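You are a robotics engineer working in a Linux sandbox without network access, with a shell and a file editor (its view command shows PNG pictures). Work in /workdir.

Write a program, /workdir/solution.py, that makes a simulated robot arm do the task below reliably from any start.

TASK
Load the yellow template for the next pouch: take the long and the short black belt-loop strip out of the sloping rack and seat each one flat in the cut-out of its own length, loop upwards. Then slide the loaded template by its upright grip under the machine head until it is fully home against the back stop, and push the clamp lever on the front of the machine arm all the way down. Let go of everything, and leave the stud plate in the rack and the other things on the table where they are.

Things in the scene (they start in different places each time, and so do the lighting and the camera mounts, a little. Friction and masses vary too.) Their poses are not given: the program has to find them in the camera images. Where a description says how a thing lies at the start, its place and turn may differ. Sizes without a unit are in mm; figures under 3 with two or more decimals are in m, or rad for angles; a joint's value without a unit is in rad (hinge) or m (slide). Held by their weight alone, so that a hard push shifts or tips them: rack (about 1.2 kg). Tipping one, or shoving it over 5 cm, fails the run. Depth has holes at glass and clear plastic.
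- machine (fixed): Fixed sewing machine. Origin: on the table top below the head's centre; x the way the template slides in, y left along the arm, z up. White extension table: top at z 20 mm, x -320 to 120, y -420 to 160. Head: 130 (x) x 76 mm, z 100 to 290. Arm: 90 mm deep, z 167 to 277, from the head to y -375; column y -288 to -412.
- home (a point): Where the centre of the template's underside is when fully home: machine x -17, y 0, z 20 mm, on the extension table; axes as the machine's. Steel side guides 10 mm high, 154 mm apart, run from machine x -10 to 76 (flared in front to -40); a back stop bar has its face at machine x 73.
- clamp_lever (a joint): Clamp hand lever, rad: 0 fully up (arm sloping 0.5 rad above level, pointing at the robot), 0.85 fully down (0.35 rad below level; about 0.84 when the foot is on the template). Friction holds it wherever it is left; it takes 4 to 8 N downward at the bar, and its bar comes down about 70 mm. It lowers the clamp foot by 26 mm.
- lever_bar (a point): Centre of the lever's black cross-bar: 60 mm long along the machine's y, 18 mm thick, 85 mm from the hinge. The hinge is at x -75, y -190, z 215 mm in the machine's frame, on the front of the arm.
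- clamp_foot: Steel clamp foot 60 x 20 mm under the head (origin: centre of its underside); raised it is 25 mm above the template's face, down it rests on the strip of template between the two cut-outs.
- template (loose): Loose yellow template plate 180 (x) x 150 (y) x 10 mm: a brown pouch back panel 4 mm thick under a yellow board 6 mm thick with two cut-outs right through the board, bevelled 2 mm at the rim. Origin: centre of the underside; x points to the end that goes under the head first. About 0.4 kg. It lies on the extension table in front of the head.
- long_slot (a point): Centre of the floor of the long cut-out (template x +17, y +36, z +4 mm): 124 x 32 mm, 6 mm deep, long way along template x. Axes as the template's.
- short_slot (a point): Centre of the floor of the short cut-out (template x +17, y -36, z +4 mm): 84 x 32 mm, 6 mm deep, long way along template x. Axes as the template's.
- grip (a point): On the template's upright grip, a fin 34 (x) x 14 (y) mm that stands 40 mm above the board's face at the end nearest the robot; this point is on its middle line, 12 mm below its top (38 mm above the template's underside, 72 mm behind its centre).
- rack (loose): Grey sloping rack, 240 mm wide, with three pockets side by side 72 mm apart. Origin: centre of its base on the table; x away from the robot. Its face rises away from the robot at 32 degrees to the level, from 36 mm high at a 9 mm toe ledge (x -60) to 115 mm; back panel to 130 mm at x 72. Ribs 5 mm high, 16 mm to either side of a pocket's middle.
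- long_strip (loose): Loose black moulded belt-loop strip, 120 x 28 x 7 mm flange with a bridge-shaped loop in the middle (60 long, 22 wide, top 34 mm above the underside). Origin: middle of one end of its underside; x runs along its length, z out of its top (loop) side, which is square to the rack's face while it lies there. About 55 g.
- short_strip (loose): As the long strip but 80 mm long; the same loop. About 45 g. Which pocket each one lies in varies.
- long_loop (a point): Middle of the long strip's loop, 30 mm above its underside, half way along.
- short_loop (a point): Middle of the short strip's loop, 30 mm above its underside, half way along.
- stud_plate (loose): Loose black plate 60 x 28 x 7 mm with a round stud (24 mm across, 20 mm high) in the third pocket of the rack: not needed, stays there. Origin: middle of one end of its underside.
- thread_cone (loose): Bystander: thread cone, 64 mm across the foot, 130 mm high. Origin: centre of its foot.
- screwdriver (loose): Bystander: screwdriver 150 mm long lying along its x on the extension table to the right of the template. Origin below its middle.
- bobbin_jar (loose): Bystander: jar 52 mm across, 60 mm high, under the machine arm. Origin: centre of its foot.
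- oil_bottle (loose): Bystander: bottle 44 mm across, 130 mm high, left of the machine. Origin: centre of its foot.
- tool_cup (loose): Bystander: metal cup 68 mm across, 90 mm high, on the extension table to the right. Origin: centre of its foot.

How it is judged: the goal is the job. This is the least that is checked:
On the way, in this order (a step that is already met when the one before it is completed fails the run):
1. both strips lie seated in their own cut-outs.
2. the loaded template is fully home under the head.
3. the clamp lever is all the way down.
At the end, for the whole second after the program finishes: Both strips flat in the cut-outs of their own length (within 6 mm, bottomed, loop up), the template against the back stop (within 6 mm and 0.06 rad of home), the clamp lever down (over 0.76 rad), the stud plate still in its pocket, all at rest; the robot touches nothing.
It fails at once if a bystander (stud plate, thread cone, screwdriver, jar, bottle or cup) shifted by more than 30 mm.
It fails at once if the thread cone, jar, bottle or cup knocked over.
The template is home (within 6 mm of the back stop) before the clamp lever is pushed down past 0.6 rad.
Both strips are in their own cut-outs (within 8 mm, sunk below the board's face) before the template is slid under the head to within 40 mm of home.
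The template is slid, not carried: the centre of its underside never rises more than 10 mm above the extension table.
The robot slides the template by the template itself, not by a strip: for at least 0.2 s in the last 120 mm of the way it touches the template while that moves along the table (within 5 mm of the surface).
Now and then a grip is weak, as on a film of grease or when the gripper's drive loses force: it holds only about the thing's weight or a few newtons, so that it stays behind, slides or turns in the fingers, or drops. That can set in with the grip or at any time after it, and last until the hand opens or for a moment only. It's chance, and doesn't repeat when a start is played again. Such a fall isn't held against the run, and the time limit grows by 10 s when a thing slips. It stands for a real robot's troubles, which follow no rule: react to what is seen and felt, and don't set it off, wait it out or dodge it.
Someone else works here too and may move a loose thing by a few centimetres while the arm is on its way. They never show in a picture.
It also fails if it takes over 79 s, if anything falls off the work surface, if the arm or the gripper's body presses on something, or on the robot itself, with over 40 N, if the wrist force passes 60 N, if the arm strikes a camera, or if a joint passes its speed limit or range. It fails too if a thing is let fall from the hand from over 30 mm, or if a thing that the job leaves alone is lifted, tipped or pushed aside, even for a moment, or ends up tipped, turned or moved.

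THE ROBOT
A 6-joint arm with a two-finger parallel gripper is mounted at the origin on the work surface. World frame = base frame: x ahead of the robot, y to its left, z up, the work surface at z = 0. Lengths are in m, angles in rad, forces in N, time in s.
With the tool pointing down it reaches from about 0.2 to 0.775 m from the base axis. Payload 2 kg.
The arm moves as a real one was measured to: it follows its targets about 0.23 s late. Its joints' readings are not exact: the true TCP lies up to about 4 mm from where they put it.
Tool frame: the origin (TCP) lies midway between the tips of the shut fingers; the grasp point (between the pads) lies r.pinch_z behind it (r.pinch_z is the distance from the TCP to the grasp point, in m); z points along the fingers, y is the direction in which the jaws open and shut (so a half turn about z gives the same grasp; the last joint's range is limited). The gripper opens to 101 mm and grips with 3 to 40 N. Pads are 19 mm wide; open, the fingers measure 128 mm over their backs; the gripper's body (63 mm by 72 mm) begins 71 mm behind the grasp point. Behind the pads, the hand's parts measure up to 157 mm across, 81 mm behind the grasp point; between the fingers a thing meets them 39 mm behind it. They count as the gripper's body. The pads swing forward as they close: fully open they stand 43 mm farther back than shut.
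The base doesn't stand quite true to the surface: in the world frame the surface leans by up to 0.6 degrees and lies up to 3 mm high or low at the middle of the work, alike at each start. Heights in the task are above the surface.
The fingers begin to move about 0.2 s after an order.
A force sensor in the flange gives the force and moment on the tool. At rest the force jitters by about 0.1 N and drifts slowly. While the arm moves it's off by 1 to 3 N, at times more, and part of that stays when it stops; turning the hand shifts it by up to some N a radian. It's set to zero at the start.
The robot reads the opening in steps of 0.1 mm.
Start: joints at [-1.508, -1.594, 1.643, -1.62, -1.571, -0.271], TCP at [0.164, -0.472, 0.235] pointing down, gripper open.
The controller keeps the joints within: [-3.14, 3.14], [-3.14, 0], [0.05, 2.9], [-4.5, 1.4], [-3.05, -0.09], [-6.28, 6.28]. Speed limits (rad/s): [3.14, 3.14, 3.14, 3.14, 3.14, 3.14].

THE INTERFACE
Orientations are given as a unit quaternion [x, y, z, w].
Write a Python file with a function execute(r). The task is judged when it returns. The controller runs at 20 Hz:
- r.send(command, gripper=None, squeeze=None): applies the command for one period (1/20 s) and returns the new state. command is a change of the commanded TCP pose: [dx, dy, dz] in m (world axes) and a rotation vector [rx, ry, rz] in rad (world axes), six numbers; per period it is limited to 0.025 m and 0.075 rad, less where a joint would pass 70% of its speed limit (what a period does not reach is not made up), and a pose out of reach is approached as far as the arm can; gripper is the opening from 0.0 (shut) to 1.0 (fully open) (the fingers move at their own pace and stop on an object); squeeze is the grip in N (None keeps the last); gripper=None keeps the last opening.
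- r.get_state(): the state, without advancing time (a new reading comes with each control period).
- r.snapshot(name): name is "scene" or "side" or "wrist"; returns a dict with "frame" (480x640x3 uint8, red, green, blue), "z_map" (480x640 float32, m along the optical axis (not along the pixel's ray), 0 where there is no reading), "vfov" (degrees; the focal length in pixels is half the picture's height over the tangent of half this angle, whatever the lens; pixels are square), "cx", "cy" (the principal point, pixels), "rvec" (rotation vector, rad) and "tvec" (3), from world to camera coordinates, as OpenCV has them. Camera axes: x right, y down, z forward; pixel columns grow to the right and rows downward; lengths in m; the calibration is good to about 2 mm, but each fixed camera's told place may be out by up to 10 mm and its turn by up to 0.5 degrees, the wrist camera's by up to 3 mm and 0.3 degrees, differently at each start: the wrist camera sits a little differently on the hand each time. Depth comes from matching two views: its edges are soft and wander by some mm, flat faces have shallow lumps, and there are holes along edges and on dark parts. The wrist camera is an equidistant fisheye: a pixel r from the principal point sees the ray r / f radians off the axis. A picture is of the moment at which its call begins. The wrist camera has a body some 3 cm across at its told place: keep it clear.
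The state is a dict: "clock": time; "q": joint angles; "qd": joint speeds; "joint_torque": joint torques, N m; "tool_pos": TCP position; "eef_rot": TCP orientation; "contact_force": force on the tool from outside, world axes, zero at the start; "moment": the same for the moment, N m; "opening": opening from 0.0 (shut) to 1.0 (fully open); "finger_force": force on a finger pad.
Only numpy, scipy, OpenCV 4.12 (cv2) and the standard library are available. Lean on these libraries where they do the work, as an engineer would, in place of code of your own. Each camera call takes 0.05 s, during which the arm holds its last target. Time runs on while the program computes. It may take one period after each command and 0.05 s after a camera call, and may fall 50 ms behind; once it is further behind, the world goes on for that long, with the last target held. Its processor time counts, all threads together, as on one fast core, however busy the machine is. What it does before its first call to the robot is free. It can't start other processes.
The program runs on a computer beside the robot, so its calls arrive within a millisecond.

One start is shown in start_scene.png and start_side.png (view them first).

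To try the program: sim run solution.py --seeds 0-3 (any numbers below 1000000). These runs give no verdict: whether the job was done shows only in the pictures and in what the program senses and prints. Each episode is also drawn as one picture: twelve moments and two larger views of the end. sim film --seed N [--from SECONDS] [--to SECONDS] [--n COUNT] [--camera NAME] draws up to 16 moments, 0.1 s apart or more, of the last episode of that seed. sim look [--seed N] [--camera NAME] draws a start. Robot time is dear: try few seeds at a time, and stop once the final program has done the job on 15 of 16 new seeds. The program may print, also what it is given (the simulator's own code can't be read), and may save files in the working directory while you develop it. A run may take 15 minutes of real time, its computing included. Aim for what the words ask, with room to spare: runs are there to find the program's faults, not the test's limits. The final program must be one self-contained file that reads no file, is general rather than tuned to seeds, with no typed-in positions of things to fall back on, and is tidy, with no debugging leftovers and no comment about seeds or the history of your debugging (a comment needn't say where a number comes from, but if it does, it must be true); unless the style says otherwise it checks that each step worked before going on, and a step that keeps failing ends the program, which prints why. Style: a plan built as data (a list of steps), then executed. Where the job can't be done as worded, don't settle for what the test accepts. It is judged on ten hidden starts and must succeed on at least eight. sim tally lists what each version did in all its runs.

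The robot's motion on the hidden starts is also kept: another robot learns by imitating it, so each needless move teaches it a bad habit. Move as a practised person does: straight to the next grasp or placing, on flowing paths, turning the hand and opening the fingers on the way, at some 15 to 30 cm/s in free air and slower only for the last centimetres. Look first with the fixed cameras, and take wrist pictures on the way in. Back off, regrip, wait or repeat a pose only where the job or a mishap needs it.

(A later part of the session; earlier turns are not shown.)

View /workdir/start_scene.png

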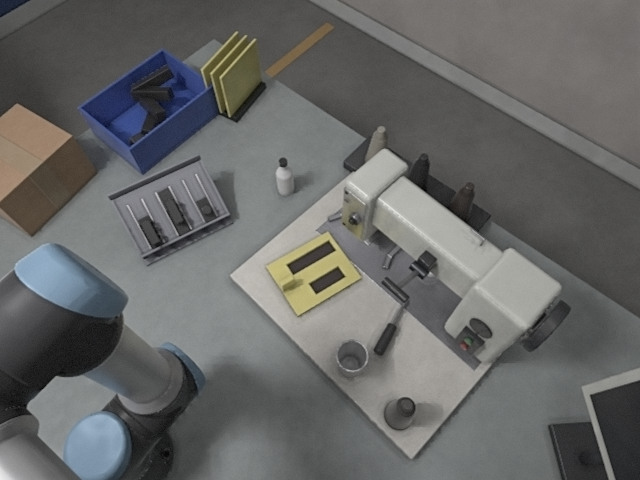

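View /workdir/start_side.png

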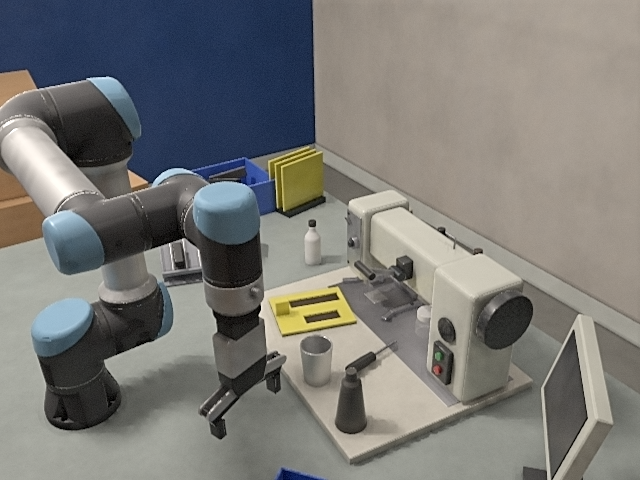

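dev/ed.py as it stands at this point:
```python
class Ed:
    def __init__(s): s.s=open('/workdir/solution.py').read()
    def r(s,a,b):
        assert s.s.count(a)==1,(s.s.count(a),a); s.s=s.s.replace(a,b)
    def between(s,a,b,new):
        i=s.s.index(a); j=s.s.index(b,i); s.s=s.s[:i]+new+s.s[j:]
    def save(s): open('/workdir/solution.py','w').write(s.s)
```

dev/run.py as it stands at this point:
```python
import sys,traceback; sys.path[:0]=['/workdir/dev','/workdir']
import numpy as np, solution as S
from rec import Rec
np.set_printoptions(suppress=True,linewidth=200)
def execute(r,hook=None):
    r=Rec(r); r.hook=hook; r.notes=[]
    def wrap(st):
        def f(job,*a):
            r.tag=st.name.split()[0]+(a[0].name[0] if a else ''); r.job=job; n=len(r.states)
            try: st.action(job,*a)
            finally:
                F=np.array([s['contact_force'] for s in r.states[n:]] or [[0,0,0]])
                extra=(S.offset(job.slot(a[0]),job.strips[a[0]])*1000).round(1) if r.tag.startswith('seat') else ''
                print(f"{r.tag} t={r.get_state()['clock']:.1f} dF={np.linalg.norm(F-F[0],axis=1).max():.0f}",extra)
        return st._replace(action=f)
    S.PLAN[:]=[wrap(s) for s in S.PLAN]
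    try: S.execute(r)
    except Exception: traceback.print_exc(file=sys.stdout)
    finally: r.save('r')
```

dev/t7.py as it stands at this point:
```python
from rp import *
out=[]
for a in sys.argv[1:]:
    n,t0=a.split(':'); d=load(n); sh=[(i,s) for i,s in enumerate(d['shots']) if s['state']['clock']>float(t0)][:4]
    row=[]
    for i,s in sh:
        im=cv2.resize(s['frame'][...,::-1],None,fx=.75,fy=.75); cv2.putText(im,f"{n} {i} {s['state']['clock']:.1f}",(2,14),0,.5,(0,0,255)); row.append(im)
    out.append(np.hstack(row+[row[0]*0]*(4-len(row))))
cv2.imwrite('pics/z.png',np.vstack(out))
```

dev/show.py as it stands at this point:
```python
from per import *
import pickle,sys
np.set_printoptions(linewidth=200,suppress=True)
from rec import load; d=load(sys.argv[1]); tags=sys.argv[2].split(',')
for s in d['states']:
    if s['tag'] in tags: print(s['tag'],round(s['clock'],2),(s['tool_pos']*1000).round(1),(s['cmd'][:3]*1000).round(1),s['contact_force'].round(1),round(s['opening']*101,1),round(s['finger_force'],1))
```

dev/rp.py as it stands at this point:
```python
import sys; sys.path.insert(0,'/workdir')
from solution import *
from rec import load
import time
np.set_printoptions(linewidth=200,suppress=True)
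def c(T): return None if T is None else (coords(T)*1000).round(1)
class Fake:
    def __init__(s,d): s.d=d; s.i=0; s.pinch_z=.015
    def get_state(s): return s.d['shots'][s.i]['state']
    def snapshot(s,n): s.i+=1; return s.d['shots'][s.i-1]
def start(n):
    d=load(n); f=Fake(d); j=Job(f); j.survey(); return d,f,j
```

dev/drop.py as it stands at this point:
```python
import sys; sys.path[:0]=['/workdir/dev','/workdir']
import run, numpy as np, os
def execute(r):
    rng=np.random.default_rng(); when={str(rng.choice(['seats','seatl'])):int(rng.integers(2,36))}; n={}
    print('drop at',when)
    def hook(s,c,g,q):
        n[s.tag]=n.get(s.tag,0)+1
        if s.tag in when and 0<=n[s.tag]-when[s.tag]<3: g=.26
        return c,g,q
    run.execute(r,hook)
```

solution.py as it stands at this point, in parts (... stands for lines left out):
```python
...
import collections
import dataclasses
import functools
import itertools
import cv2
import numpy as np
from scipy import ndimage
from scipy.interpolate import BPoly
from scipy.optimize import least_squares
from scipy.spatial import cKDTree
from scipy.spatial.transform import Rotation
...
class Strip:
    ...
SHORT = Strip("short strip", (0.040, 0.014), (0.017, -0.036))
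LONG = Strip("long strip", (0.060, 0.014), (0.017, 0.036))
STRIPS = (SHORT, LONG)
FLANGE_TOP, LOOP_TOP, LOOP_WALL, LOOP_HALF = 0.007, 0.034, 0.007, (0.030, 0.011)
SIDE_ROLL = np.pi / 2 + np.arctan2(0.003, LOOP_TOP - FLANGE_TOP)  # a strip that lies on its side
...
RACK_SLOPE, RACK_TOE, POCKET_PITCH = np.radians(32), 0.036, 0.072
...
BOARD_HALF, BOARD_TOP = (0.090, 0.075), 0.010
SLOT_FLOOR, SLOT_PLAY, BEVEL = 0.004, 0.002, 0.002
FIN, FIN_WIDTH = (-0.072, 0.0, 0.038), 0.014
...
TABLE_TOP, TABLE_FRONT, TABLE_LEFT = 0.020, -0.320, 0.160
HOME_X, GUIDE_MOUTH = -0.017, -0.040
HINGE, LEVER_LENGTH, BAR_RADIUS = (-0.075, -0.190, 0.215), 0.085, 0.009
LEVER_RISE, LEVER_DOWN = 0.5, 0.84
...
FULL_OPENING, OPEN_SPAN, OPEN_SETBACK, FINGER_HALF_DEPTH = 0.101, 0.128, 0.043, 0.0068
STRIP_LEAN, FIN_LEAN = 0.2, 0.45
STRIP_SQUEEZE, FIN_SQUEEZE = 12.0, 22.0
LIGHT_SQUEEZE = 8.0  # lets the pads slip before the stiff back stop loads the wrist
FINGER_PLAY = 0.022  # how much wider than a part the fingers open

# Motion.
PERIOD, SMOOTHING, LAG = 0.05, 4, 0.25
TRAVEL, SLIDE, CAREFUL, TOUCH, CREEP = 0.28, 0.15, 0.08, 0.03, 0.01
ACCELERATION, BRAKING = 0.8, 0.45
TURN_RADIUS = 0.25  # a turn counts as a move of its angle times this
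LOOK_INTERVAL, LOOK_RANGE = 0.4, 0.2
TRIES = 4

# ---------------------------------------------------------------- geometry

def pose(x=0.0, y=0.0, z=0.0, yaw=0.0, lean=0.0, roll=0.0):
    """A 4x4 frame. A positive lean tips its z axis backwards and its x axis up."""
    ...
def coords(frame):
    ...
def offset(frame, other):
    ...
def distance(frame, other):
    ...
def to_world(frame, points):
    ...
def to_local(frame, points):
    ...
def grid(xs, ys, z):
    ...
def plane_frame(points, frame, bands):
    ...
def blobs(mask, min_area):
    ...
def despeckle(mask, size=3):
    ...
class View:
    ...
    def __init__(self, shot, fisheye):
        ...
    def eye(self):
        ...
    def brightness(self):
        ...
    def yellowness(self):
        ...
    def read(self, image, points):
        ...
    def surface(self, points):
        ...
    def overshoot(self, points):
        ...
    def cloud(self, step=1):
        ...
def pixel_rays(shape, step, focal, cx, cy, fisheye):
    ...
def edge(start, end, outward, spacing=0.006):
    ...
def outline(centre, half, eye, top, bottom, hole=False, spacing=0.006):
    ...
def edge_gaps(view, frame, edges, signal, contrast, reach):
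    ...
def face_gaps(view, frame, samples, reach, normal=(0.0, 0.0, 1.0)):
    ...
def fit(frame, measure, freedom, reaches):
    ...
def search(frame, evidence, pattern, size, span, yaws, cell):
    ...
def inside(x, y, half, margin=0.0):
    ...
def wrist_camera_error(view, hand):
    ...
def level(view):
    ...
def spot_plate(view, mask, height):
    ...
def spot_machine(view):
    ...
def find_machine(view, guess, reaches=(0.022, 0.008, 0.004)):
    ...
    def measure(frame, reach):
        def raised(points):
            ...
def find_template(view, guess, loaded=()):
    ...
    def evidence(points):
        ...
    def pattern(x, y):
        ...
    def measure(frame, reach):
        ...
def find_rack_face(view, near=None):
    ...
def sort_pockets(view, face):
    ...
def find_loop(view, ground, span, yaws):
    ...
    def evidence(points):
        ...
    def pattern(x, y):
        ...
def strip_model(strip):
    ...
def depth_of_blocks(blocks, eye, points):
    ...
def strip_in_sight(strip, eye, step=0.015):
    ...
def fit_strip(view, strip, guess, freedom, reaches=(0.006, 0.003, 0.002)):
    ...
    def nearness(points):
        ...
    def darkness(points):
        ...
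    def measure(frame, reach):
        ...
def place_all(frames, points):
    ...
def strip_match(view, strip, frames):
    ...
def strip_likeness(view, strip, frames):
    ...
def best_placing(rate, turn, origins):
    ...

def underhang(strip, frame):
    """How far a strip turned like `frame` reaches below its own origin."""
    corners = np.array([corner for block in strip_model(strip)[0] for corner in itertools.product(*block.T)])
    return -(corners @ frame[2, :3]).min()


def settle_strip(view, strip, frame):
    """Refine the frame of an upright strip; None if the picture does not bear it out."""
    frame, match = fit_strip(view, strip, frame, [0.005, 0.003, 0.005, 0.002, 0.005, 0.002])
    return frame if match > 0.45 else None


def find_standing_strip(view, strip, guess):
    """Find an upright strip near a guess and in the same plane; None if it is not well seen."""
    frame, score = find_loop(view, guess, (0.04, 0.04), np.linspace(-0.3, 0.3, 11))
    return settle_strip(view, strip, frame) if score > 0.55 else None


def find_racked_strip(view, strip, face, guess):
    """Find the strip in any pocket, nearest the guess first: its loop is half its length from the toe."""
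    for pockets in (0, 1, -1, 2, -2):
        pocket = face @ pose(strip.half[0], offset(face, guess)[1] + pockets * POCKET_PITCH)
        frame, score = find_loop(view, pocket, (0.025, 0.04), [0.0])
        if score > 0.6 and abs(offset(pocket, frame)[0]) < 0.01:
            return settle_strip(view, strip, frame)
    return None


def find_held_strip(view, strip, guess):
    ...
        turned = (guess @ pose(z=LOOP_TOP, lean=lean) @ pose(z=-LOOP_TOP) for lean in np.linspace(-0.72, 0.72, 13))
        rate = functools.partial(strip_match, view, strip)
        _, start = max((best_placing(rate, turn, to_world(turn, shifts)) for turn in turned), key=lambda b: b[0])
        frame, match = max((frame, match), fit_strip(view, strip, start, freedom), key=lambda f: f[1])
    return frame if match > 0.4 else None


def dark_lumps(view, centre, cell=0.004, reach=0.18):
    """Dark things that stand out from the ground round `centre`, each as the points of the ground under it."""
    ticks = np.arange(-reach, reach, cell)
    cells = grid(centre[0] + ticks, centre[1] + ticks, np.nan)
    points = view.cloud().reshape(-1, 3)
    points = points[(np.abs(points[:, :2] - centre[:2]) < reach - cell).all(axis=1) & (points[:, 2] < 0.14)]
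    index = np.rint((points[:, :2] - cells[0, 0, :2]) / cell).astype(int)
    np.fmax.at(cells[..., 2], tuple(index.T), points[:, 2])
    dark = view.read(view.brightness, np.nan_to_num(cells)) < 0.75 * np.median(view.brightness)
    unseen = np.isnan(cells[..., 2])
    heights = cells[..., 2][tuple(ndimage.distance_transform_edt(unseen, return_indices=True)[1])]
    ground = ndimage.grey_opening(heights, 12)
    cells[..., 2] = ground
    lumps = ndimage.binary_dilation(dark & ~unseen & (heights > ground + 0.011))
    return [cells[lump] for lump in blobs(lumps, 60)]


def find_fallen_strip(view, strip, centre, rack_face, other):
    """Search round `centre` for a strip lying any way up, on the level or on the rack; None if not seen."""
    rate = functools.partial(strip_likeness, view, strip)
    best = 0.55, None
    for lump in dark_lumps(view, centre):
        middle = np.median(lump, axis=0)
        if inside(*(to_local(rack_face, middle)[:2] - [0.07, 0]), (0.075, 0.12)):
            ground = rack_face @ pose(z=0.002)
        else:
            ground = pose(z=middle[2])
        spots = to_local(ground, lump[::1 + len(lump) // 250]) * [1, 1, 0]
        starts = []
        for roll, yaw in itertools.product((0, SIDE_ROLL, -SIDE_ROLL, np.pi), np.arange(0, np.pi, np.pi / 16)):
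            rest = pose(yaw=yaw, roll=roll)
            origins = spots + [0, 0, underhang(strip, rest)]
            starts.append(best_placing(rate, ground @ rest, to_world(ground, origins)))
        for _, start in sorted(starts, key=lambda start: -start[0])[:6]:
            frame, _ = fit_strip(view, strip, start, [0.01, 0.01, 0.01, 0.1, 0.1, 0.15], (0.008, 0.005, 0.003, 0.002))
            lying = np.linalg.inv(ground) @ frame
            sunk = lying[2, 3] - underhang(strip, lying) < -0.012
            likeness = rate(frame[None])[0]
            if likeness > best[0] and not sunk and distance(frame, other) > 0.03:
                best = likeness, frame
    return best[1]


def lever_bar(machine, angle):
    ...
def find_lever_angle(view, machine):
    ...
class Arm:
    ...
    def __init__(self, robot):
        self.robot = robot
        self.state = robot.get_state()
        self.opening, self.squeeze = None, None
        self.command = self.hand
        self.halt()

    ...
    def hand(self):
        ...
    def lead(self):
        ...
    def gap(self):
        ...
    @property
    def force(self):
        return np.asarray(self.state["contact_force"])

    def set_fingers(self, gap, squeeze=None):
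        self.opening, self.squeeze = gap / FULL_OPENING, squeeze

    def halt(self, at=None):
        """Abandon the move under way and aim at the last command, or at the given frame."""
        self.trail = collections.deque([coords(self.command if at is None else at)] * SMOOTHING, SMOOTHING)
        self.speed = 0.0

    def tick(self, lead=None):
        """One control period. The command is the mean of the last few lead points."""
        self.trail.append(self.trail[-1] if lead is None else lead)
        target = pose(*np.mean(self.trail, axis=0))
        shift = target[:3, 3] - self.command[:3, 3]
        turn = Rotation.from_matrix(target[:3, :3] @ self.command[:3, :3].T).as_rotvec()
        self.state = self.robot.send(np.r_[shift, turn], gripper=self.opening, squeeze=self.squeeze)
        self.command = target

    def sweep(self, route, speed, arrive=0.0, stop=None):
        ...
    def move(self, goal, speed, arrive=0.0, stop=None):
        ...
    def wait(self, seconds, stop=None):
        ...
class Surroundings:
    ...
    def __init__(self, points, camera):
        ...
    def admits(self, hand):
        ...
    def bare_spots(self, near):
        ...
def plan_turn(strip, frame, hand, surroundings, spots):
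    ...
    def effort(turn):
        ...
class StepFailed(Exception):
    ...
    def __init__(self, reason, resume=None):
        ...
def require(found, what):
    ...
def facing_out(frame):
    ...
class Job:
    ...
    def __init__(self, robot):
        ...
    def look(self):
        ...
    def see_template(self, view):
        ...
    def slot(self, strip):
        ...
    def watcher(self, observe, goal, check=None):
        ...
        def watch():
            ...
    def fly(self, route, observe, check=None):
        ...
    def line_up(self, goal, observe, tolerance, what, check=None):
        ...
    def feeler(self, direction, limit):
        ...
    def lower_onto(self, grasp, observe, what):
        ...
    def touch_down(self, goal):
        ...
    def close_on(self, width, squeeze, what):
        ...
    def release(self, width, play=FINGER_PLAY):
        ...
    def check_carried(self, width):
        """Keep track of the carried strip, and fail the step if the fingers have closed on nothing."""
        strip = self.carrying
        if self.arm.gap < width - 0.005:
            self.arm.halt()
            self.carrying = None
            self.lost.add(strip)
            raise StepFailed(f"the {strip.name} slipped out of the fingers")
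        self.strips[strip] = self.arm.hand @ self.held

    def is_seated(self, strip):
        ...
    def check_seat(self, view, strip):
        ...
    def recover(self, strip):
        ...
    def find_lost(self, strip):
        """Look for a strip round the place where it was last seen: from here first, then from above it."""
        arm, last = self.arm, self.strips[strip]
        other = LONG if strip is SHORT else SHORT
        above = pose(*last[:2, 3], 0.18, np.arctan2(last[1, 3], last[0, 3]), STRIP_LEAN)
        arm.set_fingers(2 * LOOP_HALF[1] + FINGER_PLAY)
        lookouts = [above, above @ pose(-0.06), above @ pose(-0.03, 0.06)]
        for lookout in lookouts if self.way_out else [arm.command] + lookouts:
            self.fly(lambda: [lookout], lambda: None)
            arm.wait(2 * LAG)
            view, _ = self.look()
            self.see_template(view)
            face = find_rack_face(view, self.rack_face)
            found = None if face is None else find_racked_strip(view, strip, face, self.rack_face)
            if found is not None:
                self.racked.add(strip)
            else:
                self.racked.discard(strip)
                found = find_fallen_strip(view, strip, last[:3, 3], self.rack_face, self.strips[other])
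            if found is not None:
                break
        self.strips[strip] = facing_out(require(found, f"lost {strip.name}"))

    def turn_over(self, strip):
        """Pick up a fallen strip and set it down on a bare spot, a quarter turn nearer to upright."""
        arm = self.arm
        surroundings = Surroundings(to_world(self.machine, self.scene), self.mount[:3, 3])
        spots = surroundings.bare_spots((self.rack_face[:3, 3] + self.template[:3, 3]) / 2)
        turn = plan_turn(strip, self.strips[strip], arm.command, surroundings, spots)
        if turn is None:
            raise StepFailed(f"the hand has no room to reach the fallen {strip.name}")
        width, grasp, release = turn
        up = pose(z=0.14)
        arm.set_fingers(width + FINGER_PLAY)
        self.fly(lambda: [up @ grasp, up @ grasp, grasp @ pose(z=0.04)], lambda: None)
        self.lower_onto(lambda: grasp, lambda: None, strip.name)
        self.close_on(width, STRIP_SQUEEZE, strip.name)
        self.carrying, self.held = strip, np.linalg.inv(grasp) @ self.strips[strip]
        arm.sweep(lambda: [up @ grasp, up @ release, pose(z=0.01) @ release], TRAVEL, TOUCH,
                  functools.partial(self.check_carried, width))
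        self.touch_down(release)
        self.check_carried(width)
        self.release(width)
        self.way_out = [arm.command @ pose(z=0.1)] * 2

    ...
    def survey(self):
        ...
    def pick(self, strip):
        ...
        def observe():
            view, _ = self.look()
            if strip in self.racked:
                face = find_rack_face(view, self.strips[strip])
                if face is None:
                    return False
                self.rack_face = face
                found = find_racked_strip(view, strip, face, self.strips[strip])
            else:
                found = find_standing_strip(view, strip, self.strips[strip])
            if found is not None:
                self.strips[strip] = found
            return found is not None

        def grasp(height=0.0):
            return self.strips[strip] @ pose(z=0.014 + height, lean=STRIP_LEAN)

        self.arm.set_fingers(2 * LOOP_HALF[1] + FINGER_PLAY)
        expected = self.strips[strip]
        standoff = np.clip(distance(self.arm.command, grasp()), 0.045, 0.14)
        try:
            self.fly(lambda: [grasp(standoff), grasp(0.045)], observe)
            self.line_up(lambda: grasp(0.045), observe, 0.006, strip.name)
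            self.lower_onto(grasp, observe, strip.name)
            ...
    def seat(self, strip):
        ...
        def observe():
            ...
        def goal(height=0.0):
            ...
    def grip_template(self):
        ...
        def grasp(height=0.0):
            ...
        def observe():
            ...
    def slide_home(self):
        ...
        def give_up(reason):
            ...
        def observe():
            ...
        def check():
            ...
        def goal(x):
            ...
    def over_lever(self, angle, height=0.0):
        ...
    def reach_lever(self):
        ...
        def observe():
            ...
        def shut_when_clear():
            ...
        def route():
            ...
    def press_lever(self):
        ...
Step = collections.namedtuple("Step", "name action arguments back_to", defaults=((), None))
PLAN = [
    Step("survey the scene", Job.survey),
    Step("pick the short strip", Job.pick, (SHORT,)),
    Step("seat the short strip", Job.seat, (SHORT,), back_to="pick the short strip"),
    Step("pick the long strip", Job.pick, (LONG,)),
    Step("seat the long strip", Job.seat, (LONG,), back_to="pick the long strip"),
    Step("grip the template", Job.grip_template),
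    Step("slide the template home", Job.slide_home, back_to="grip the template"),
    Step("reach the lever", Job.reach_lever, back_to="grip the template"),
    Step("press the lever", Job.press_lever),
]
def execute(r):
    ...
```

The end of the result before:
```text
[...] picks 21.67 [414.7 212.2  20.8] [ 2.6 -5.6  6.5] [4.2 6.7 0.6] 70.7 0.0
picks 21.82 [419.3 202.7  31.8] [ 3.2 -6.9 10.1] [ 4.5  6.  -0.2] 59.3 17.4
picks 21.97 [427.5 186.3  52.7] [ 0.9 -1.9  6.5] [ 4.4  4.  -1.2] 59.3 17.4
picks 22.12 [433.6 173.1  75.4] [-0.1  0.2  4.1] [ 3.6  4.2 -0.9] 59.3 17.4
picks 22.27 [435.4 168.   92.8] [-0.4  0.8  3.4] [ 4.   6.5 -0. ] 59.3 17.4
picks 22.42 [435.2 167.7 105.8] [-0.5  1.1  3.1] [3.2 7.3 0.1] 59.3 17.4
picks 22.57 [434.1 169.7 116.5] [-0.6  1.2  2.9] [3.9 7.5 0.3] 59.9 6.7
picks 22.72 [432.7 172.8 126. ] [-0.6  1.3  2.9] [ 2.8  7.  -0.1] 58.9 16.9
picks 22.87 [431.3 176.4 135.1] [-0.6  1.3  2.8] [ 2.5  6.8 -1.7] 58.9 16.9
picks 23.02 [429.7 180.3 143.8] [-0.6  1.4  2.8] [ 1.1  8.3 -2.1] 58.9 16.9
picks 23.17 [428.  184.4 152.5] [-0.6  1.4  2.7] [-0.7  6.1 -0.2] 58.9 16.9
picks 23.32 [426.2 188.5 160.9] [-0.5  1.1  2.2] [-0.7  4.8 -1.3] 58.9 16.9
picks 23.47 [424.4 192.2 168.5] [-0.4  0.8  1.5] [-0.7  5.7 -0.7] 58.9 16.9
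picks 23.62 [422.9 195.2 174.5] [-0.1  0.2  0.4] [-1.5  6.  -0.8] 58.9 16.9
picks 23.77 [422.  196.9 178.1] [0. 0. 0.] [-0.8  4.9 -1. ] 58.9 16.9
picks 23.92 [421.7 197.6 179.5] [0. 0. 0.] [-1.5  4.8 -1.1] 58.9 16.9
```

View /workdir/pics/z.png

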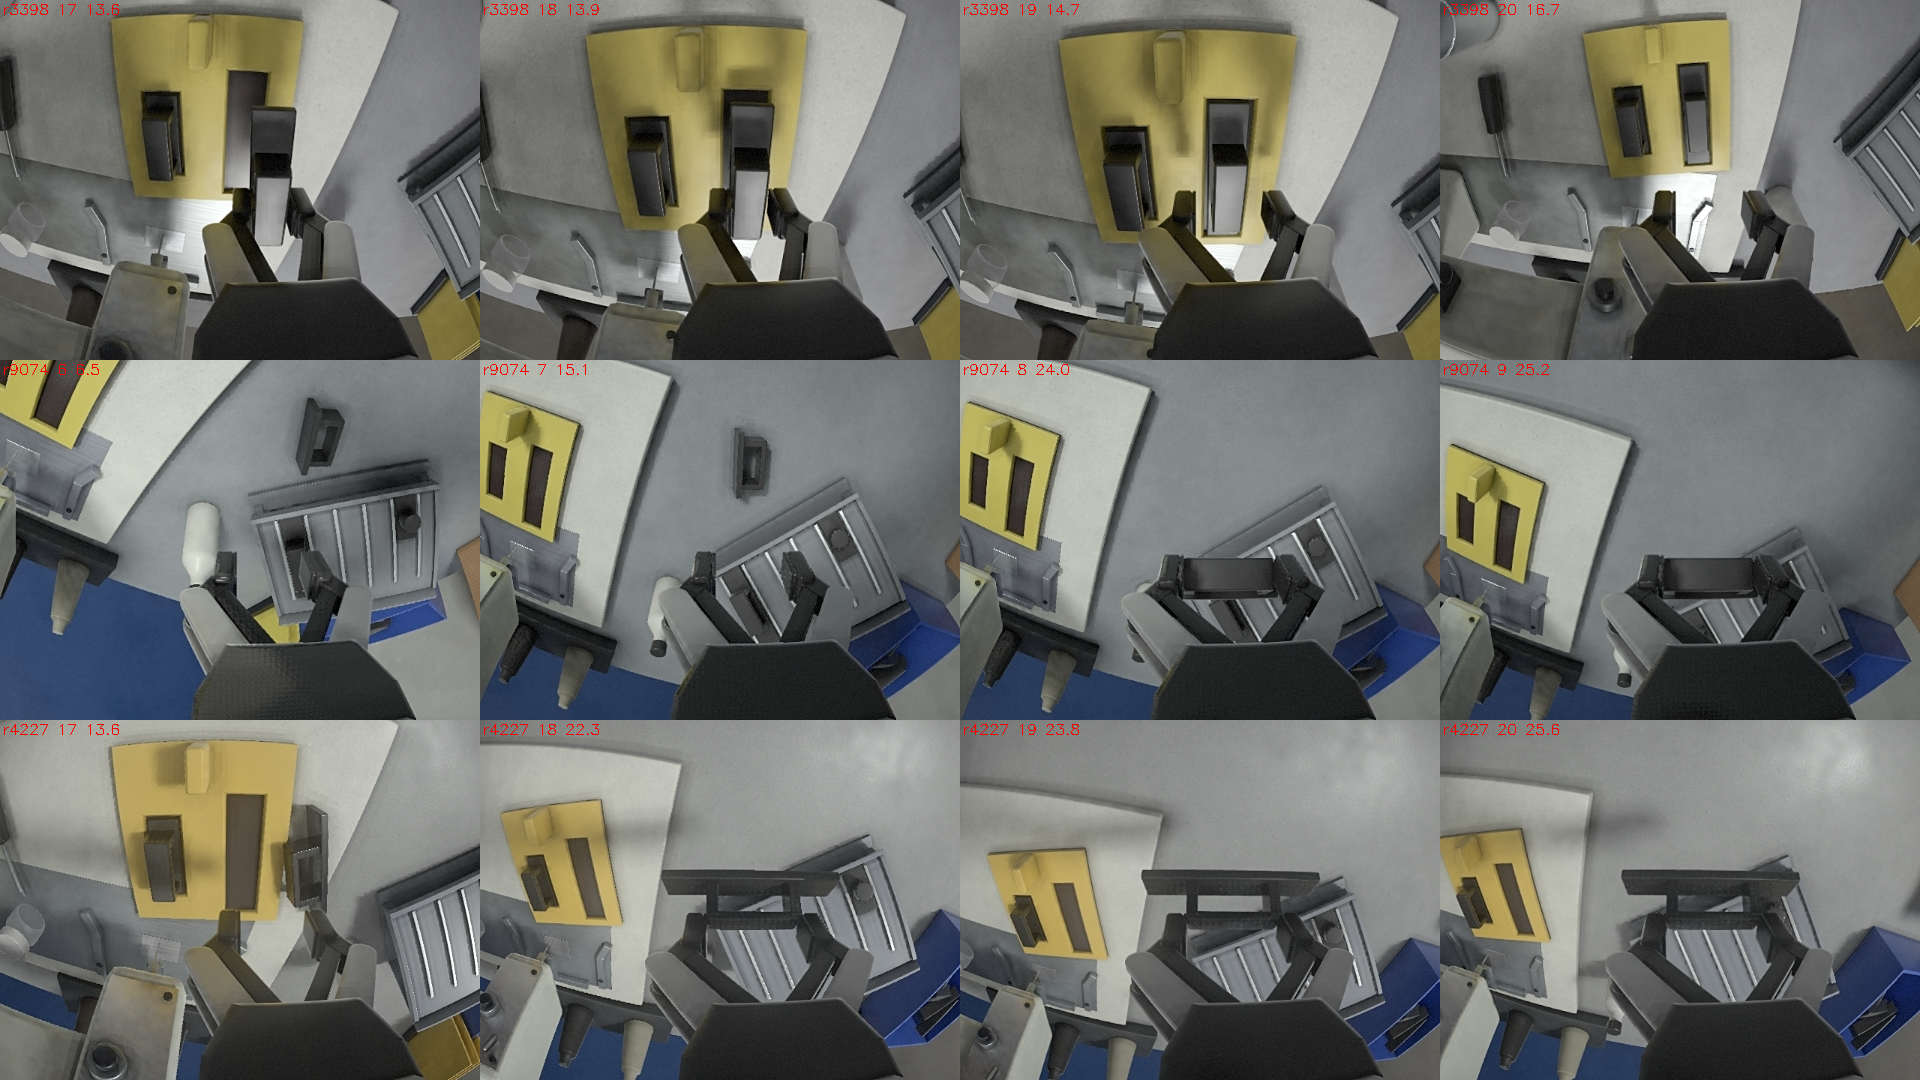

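```bash
cd /workdir/dev; python3 - <<'E'
from ed import Ed
e=Ed()
e.r('''        arm.set_fingers(2 * LOOP_HALF[1] + FINGER_PLAY)
        lookouts''','''        arm.set_fingers(max(arm.opening * FULL_OPENING, 2 * LOOP_HALF[1] + FINGER_PLAY))
        lookouts''')
e.between('''            view, _ = self.look()
            self.see_template(view)
            face = find_rack_face''','    def turn_over','''            view, _ = self.look()
            self.see_template(view)
            face = find_rack_face(view, self.rack_face)
            found = None if face is None else find_racked_strip(view, strip, face, self.rack_face)
            (self.racked.discard if found is None else self.racked.add)(strip)
            if found is None:
                found = find_standing_strip(view, strip, self.slot(strip) @ pose(z=0.003))
            if found is None:
                found = find_fallen_strip(view, strip, last[:3, 3], self.rack_face, self.strips[other])
            if found is not None:
                break
        self.strips[strip] = facing_out(require(found, f"lost {strip.name}"))

''')
e.r('''def settle_strip(view, strip, frame):
    """Refine the frame of an upright strip; None if the picture does not bear it out."""
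    frame, match = fit_strip(view, strip, frame, [0.005, 0.003, 0.005, 0.002, 0.005, 0.002])''','''def settle_strip(view, strip, frame, turn):
    """Refine the frame of an upright strip that may be turned this much; None if it is not borne out."""
    frame, match = fit_strip(view, strip, frame, [0.005, 0.003, 0.005, turn, turn, turn])''')
e.r('settle_strip(view, strip, frame) if','settle_strip(view, strip, frame, 0.05) if')
e.r('return settle_strip(view, strip, frame)\n','return settle_strip(view, strip, frame, 0.003)\n')
e.r('''            self.arm.halt()
            self.carrying = None''','''            rise = self.arm.hand[2, 3] + 0.015 - self.arm.command[2, 3]
            self.arm.halt(pose(z=max(rise, 0.0)) @ self.arm.command)
            self.carrying = None''')
e.r('''    def halt(self, at=None):
        """Abandon the move under way and aim at the last command, or at the given frame."""
        self.trail = collections.deque([coords(self.command if at is None else at)] * SMOOTHING, SMOOTHING)''','''    def halt(self, at):
        """Abandon the move under way and stop at the given frame."""
        self.trail = collections.deque([coords(at)] * SMOOTHING, SMOOTHING)''')
e.r('        self.halt()\n','        self.halt(self.command)\n')
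e.between('''        target = pose(*np.mean''','    def sweep','''        step = np.mean(self.trail, axis=0) - coords(self.command)
        length = max(np.linalg.norm(step[:3]), TURN_RADIUS * np.linalg.norm(step[3:]))
        target = pose(*coords(self.command) + step * MAX_STEP / max(length, MAX_STEP))
        shift = target[:3, 3] - self.command[:3, 3]
        turn = Rotation.from_matrix(target[:3, :3] @ self.command[:3, :3].T).as_rotvec()
        self.state = self.robot.send(np.r_[shift, turn], gripper=self.opening, squeeze=self.squeeze)
        self.command = target

''')
e.r('ACCELERATION, BRAKING = 0.8, 0.45\n','ACCELERATION, BRAKING = 0.8, 0.45\nMAX_STEP = 0.016  # per period; short enough for the controller to take every command in full\n')
e.save()
E
cd ..; cat > dev/drop.py <<'E'
import sys; sys.path[:0]=['/workdir/dev','/workdir']
import run, numpy as np, os
def execute(r):
    rng=np.random.default_rng(); when={str(rng.choice(['seats','seatl'])):int(rng.integers(9,33))}; n={}
    print('drop at',when)
    def hook(s,c,g,q):
        n[s.tag]=n.get(s.tag,0)+1
        if s.tag in when and 0<=n[s.tag]-when[s.tag]<3: g=.235
        return c,g,q
    run.execute(r,hook)
E
sim run dev/drop.py --seeds 7-10 | grep -v -e home\ \\[ -e survey
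```

```text
seed 7: ran (54.04 s, 2.44 s of it while the program computed)
  peaks (forces smoothed over 0.04 s; joint_speed as a share of its limit): {'wrist_N': 25.23, 'joint_speed': 0.47}
  printed:
    drop at {'seatl': 32}
    picks t=5.1 dF=7 
    seats t=8.6 dF=8 [ -0.4   0.3   0.1   2.8  -4.  -15.3]
    pickl t=11.9 dF=3 
    seatl t=14.1 dF=7 [ 0.7  1.5 29.6  2.9  2.8 -0.7]
    Could not seat the long strip: the long strip slipped out of the fingers.
    found [0.568 0.021 0.046 0.135 0.013 1.572]
    found [0.473 0.221 0.018 0.431 0.001 1.678]
    found [ 0.466  0.223  0.004  0.456  0.017 -0.003]
    pickl t=39.3 dF=27 
    seatl t=42.4 dF=6 [ 0.1 -0.   0.2  0.5  2.1 -4.4]
    grip t=44.8 dF=5 
    slide t=47.6 dF=16 
    reach t=49.5 dF=3 
    lever 0.83098213971076
    press t=52.7 dF=18 
    Done: both strips seated, template home, lever down.
    saved /workdir/data/r3398
seed 8: ran (39.81 s, 0.76 s of it while the program computed)
  peaks (forces smoothed over 0.04 s; joint_speed as a share of its limit): {'wrist_N': 16.28, 'joint_speed': 0.5}
  printed:
    drop at {'seats': 19}
    picks t=5.0 dF=5 
    seats t=6.3 dF=7 [-44.1 220.5 119.2 607.1 323.   -3.5]
    Could not seat the short strip: the short strip slipped out of the fingers.
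    found [ 0.517  0.144  0.019  0.239 -0.    -1.688]
    found [0.493 0.166 0.003 0.31  0.007 0.003]
    picks t=18.7 dF=10 
    seats t=21.9 dF=6 [ -0.5  -1.2   0.2 -17.6  -5.2 -37.4]
    pickl t=25.4 dF=7 
    seatl t=28.7 dF=9 [ -0.5   0.7  -0.  -11.1  -3.   10.5]
    grip t=31.1 dF=4 
    slide t=33.5 dF=16 
    reach t=35.4 dF=3 
    lever 0.8400252967402888
    press t=38.5 dF=16 
    Done: both strips seated, template home, lever down.
    saved /workdir/data/r9074
seed 9: ran (37.07 s, 8.22 s of it while the program computed)
  peaks (forces smoothed over 0.04 s; joint_speed as a share of its limit): {'wrist_N': 3.87, 'joint_speed': 0.42}
  printed:
    drop at {'seatl': 10}
    picks t=4.8 dF=5 
    seats t=8.1 dF=7 [ -0.7  -1.3   0.2  -2.9  -0.  -46.1]
    pickl t=11.4 dF=3 
    seatl t=12.3 dF=7 [ 18.1 229.2 113.5 398.5 450.5  -7.6]
    Could not seat the long strip: the long strip slipped out of the fingers.
    pickl t=18.3 dF=3 
    Could not pick the long strip: cannot see the lost long strip.
    pickl t=24.3 dF=2 
    Could not pick the long strip: cannot see the lost long strip.
    pickl t=29.8 dF=2 
    Could not pick the long strip: cannot see the lost long strip.
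    pickl t=35.8 dF=3 
    Could not pick the long strip: cannot see the lost long strip.
    Stopping: that step failed 4 times.
    saved /workdir/data/r4227
seed 10: ran (31.47 s, 2.47 s of it while the program computed)
  peaks (forces smoothed over 0.04 s; joint_speed as a share of its limit): {'wrist_N': 19.22, 'joint_speed': 0.43}
  printed:
    drop at {'seats': 9}
    picks t=4.9 dF=4 
    seats t=5.8 dF=7 [-37.3 314.7 105.6 868.6 494.4 -33.7]
    Could not seat the short strip: the short strip slipped out of the fingers.
    found [ 0.517  0.128  0.039 -0.807  0.012 -3.107]
    found [0.385 0.316 0.105 1.145 0.556 3.088]
    picks t=19.6 dF=21 
    Could not pick the short strip: no firm grip on the short strip.
    found [ 0.381  0.309  0.1    1.141  0.561 -3.141]
    picks t=23.1 dF=5 
    Could not pick the short strip: no firm grip on the short strip.
    found [0.382 0.307 0.099 1.136 0.561 3.131]
    picks t=26.6 dF=4 
    Could not pick the short strip: no firm grip on the short strip.
    found [0.383 0.307 0.099 1.141 0.554 3.129]
    picks t=30.2 dF=5 
    Could not pick the short strip: no firm grip on the short strip.
    Stopping: that step failed 4 times.
    saved /workdir/data/r5187
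seed 7 drawn, picture: /workdir/pics/film_30_7.png
seed 8 drawn, picture: /workdir/pics/film_30_8.png
seed 9 drawn, picture: /workdir/pics/film_30_9.png
seed 10 drawn, picture: /workdir/pics/film_30_10.png
4 run
```

```bash
cd /workdir; python3 dev/t7.py r4227:12.2 r5187:5.5 r5187:12 r3398:14.2;  python3 dev/show.py r5187 picks | awk '$2>6&&$2<17&&NR%4==0'
```

View /workdir/pics/z.png

```text
picks 6.05 [516.4 109.5 154.5] [0. 0. 0.] [1.1 2.  0.9] 11.4 0.0
picks 6.25 [517.3 103.8 155.5] [0. 0. 0.] [1.3 1.8 0.3] 36.8 0.0
picks 6.91 [517.5 102.6 155.7] [-0.2  1.4  0.5] [1.  1.6 0.6] 43.9 0.0
picks 7.11 [517.  106.  156.6] [-0.6  5.2  1.7] [ 1.1  0.5 -0.8] 43.9 0.0
picks 7.31 [514.9 120.1 160.2] [-0.8  6.3  2.1] [ 2.1 -0.1  0.3] 43.9 0.0
picks 7.51 [512.4 142.2 167.3] [-0.5  4.4  1.4] [1.7 1.5 1.1] 43.9 0.0
picks 7.71 [510.4 162.2 174.6] [-0.2  1.2  0.4] [1.6 0.7 1. ] 43.9 0.0
picks 7.91 [509.  173.1 178.7] [0. 0. 0.] [1.5 0.5 0.5] 43.9 0.0
picks 8.11 [508.5 175.9 179.7] [0. 0. 0.] [1.4 1.3 0.3] 43.9 0.0
picks 8.72 [508.4 176.4 180. ] [ 0.2 -0.8 -0.2] [1.6 1.2 0.1] 43.9 0.0
picks 8.92 [508.8 174.3 179.4] [ 0.4 -2.1 -0.6] [ 0.8  1.5 -0.8] 50.0 0.0
picks 9.12 [510.  168.2 177.8] [ 0.5 -2.4 -0.7] [2.4 1.1 0.5] 50.0 0.0
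picks 9.32 [511.7 159.6 175.2] [ 0.4 -2.4 -1. ] [ 2.   0.3 -2. ] 50.0 0.0
picks 9.52 [513.5 150.4 171.5] [ 0.4 -2.4 -2.2] [1.5 0.8 0.8] 50.0 0.0
picks 9.72 [515.3 140.9 164.2] [ 0.3 -2.  -9.3] [3.2 0.7 1.3] 50.0 0.0
picks 9.92 [517.1 132.4 140.2] [ -0.1  -0.2 -10.2] [ 3.1 -0.5  0.7] 50.0 0.0
picks 10.12 [517.3 128.4 102.4] [-0. -0. -5.] [ 2.  -0.3  0.4] 50.0 0.0
picks 10.32 [516.9 127.5  74.3] [ 0.1  0.1 -4. ] [ 2.  -0.6  0.4] 50.0 0.0
picks 10.52 [517.  127.5  55.6] [ 0.1  0.1 -4. ] [ 3.1 -1.1  0. ] 50.0 0.0
picks 10.72 [517.4 127.6  39.6] [ 0.  0. -1.] [ 2.6 -0.4 -0.2] 50.0 0.0
picks 10.92 [517.6 127.8  30.2] [0. 0. 0.] [2.5 0.2 0.3] 50.0 0.0
picks 11.12 [517.7 127.8  27.9] [0. 0. 0.] [ 2.5 -0.2  0.4] 44.9 0.0
picks 11.32 [517.9 127.8  27.6] [0. 0. 0.] [ 1.9 -0.2  4.2] 27.5 11.2
picks 11.52 [517.8 127.8  27.7] [-0.1  0.   3. ] [ 2.6 -0.1 -0.4] 27.5 10.8
picks 11.72 [517.2 127.8  34.9] [-1.8  0.4 10.8] [ 2.2  0.  -1.4] 27.5 10.8
picks 11.92 [513.3 128.7  63.4] [-4.5  0.9  8.4] [ 2.5 -1.4 -1.2] 27.5 10.8
picks 12.12 [500.5 131.6  98.6] [-4.5  0.9  3.2] [3.3 0.7 0.3] 27.5 10.8
picks 12.32 [482.6 135.2 119.8] [-4.5  0.9  0.5] [ 3.1 -1.8 -1.4] 27.5 10.8
picks 12.52 [464.2 138.8 127.7] [-4.5  0.9 -1.9] [ 2.3 -0.9 -0.1] 27.5 10.8
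picks 12.72 [446.2 142.5 124.8] [-4.5  0.9 -5.4] [ 3.   0.2 -0.4] 27.5 10.8
picks 12.92 [428.9 146.3 109.1] [-3.1  0.6 -9.8] [ 3.5 -0.2  1.1] 27.5 10.8
picks 13.12 [414.9 149.7  78.6] [-0.5  0.1 -6.4] [ 1.4  0.3 -0.5] 27.5 10.8
picks 13.32 [407.9 150.8  50.2] [-0.   0.  -1.7] [ 2.1 -0.5 -0.4] 27.5 10.8
picks 13.52 [405.8 150.8  35.5] [ 0.   0.  -1.5] [ 2.1  0.2 -0.1] 27.5 10.9
picks 13.72 [405.4 150.8  28. ] [ 0.   0.  -0.3] [ 2.   0.1 -0.6] 27.5 10.9
picks 13.92 [406.3 150.5  26.6] [0. 0. 0.] [-0.2 -0.7 14.3] 27.5 12.3
picks 14.12 [405.5 150.7  26.5] [0. 0. 0.] [ 2.1 -0.  -0.3] 45.2 0.0
picks 14.32 [405.3 151.2  27.4] [-1.2  3.   3.8] [ 1.9  0.7 -0.5] 50.0 0.0
picks 14.52 [402.5 158.4  36.5] [-2.7  6.9 10. ] [ 1.9 -0.7 -1.4] 50.0 0.0
picks 14.72 [395.7 178.2  64.9] [-0.2  0.5 10.5] [ 1.5  0.7 -2.5] 50.0 0.0
picks 14.92 [390.9 189.3 103.7] [ 1.4 -3.6  6.5] [ 0.9  2.2 -2.6] 50.0 0.0
picks 15.12 [391.9 181.7 133.9] [ 1.3 -3.3  4.9] [ 4.3  0.4 -1.5] 50.0 0.0
picks 15.32 [396.2 169.8 156.8] [ 0.7 -1.8  2.6] [ 0.2  0.7 -0.9] 50.0 0.0
picks 15.52 [400.4 161.3 172.3] [0. 0. 0.] [ 2.1  0.4 -0.7] 50.0 0.0
picks 15.72 [402.2 158.5 178.4] [0. 0. 0.] [ 1.5  1.  -0.2] 50.0 0.0
picks 16.71 [402.7 158.  180. ] [-0.1  1.2  0.4] [ 1.4  1.2 -0.1] 50.0 0.0
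picks 16.91 [402.4 161.2 181.1] [-0.6  6.9  2.3] [2.2 0.3 0.4] 50.0 0.0
```

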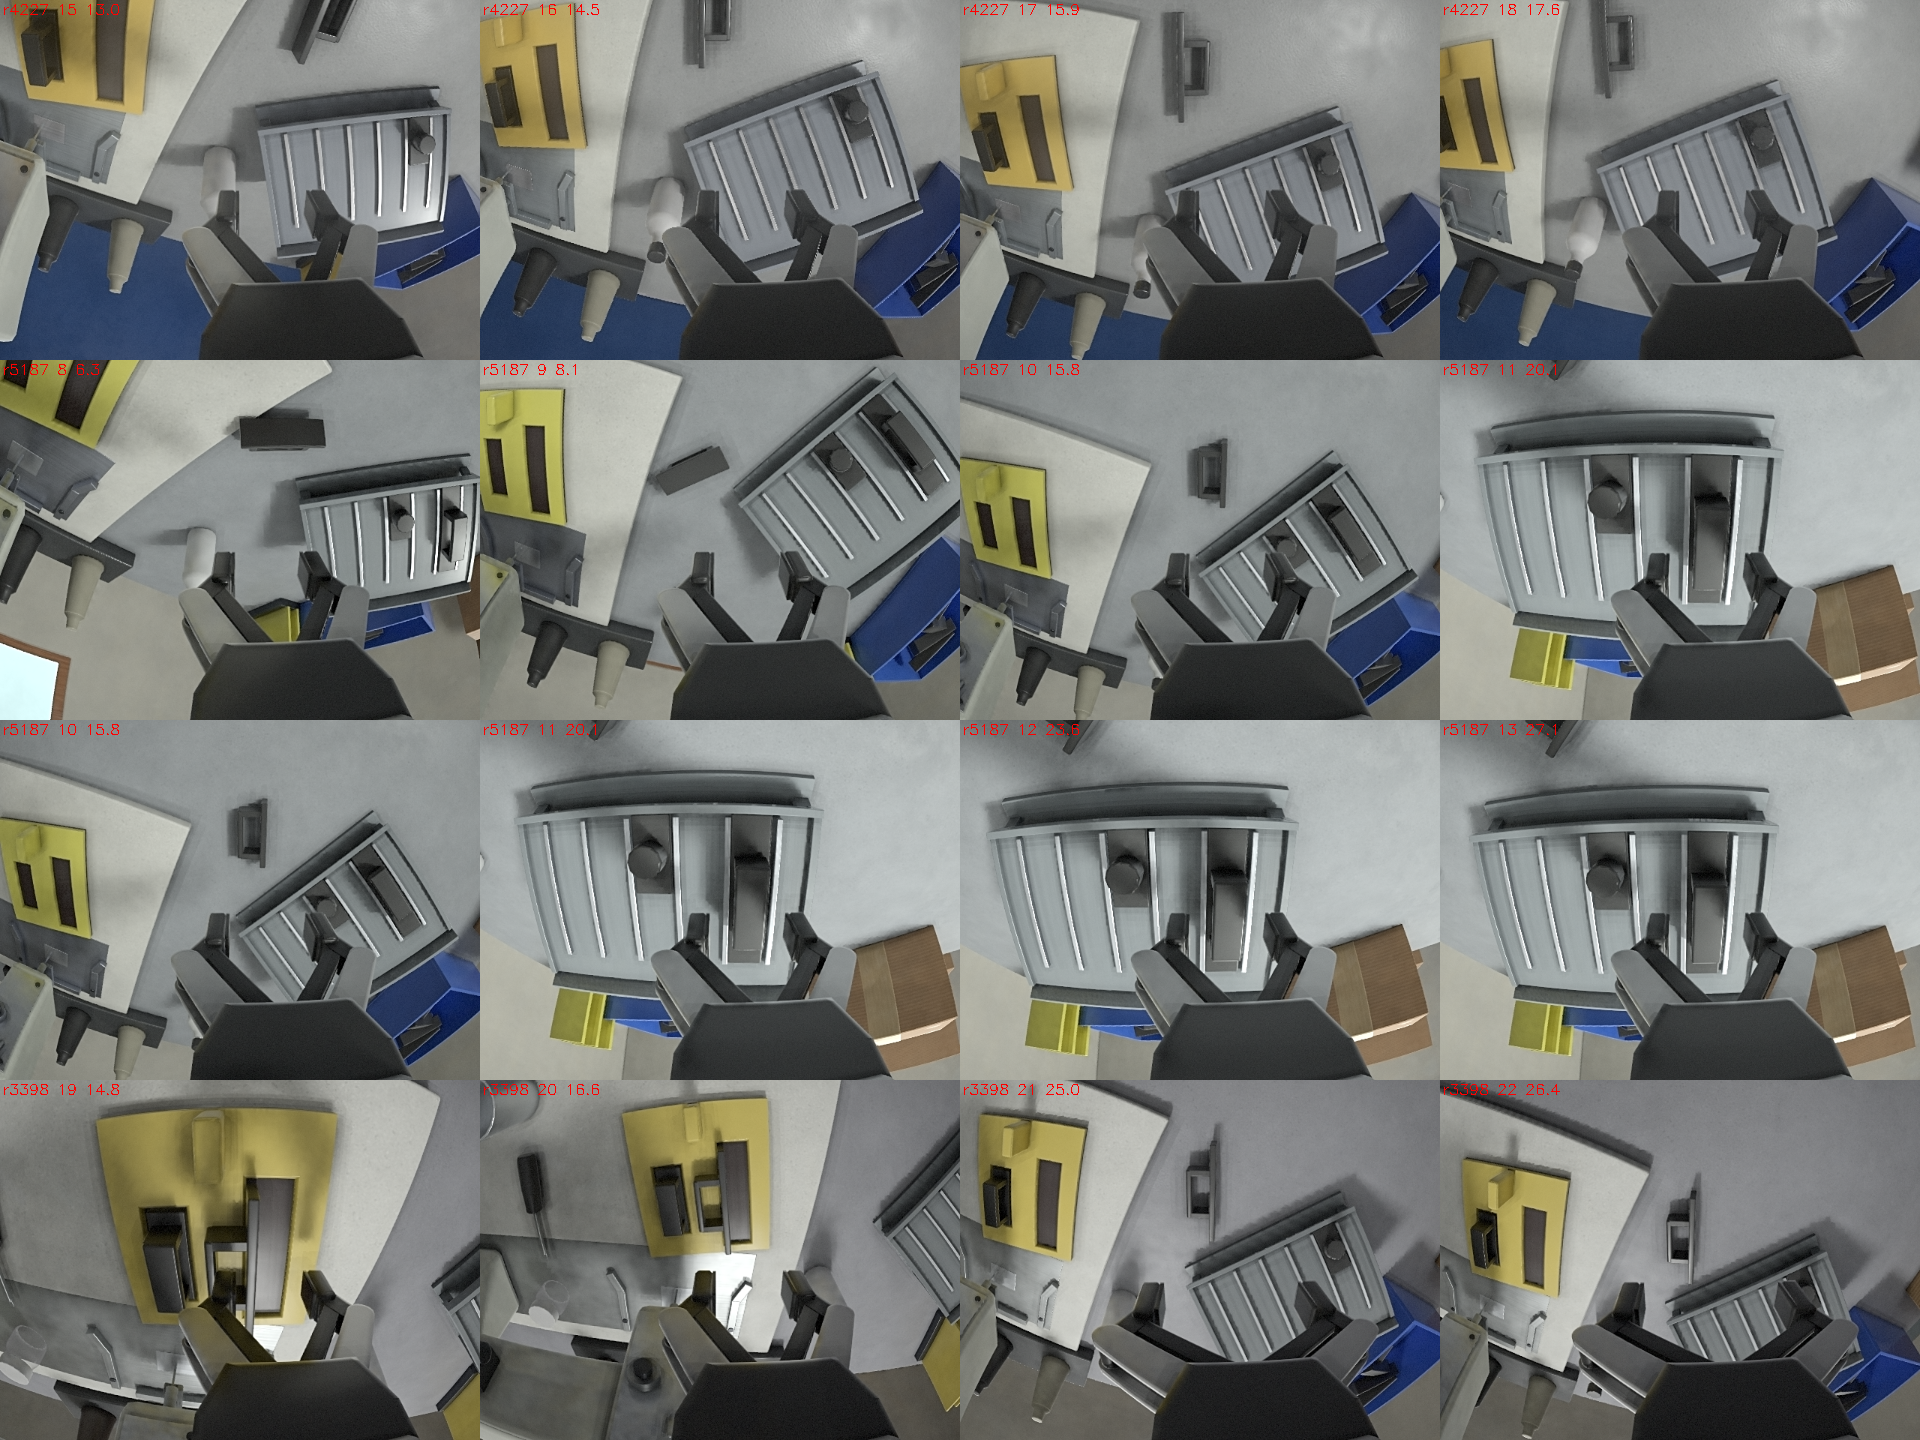

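```bash
cd /workdir; cat > dev/t11.py <<'E'
from rp import *
import solution as S
src=open('/workdir/solution.py').read().replace("            if likeness > best[0]","            LOG.append((round(float(likeness),2),round(float(strip_match(view,strip,frame[None])[0]),2),coords(frame).round(3),bool(sunk)))\n            if likeness > best[0]")
G={'LOG':[],'__name__':'solution'}; exec(src,G)
for n,idx,st,guess in (('r4227',17,'LONG',None),('r4227',18,'LONG',None),('r5187',8,'SHORT',(.51,.17)),('r5187',9,'SHORT',(.51,.17)),('r5187',10,'SHORT',(.40,.155)),('r3398',20,'LONG',(.56,.03)),('r3398',21,'LONG',(.47,.22)),('r3398',22,'LONG',(.47,.22))):
    d,f,j=start(n); f.i=idx; v,H=j.look(); G['LOG'].clear(); face=find_rack_face(v,j.rack_face)
    if guess is None: guess=d['shots'][16]['state']['tool_pos'][:2]
    cen=np.array([*guess,0]); L=G['dark_lumps'](v,cen)
    T=G['find_fallen_strip'](v,G[st],cen,j.rack_face,j.strips[LONG] if st=='SHORT' else j.slot(SHORT))
    print(n,idx,cen,np.median(v.brightness).round(),[(len(l),np.median(l,0).round(3)) for l in L],'->',c(T))
    for x in sorted(G['LOG'],key=lambda x:-x[0])[:4]: print('    ',x)
E
python3 dev/t11.py
```

```text
r4227 17 [0.53074262 0.19457301 0.        ] 127.0 [(253, array([0.607, 0.163, 0.015])), (216, array([0.435, 0.127, 0.006]))] -> None
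     (0.42, 0.57, array([ 0.44 ,  0.114,  0.02 ,  0.334,  0.002, -1.709]), False)
     (0.42, 0.57, array([ 0.44 ,  0.114,  0.02 ,  0.334,  0.002, -1.708]), False)
     (0.42, 0.57, array([ 0.44 ,  0.114,  0.02 ,  0.333,  0.002, -1.708]), False)
     (0.38, 0.43, array([ 0.442,  0.11 ,  0.023,  0.335, -0.002, -2.035]), False)
r4227 18 [0.53074262 0.19457301 0.        ] 124.0 [(227, array([0.435, 0.127, 0.006])), (78, array([0.683, 0.151, 0.045])), (75, array([0.599, 0.319, 0.113]))] -> None
     (0.27, 0.58, array([ 0.44 ,  0.115,  0.019,  0.327,  0.004, -1.694]), False)
     (0.26, 0.58, array([ 0.44 ,  0.115,  0.019,  0.327,  0.003, -1.696]), False)
     (0.24, 0.55, array([ 0.44 ,  0.114,  0.019,  0.363, -0.006, -1.666]), False)
     (0.17, -0.15, array([ 0.438,  0.11 ,  0.019,  0.203,  0.018, -1.673]), False)
Traceback (most recent call last):
  File "/workdir/dev/t11.py", line 6, in <module>
    d,f,j=start(n); f.i=idx; v,H=j.look(); G['LOG'].clear(); face=find_rack_face(v,j.rack_face)
          ~~~~~^^^
  File "/workdir/dev/rp.py", line 12, in start
    d=load(n); f=Fake(d); j=Job(f); j.survey(); return d,f,j
                                    ~~~~~~~~^^
  File "/workdir/solution.py", line 992, in survey
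    self.machine = require(find_machine(view, require(spot_machine(view), "machine")), "machine's table edges")
                   ~~~~~~~^^^^^^^^^^^^^^^^^^^^^^^^^^^^^^^^^^^^^^^^^^^^^^^^^^^^^^^^^^^^^^^^^^^^^^^^^^^^^^^^^^^^^
  File "/workdir/solution.py", line 788, in require
    raise StepFailed(f"cannot see the {what}")
solution.StepFailed: cannot see the machine's table edges
```

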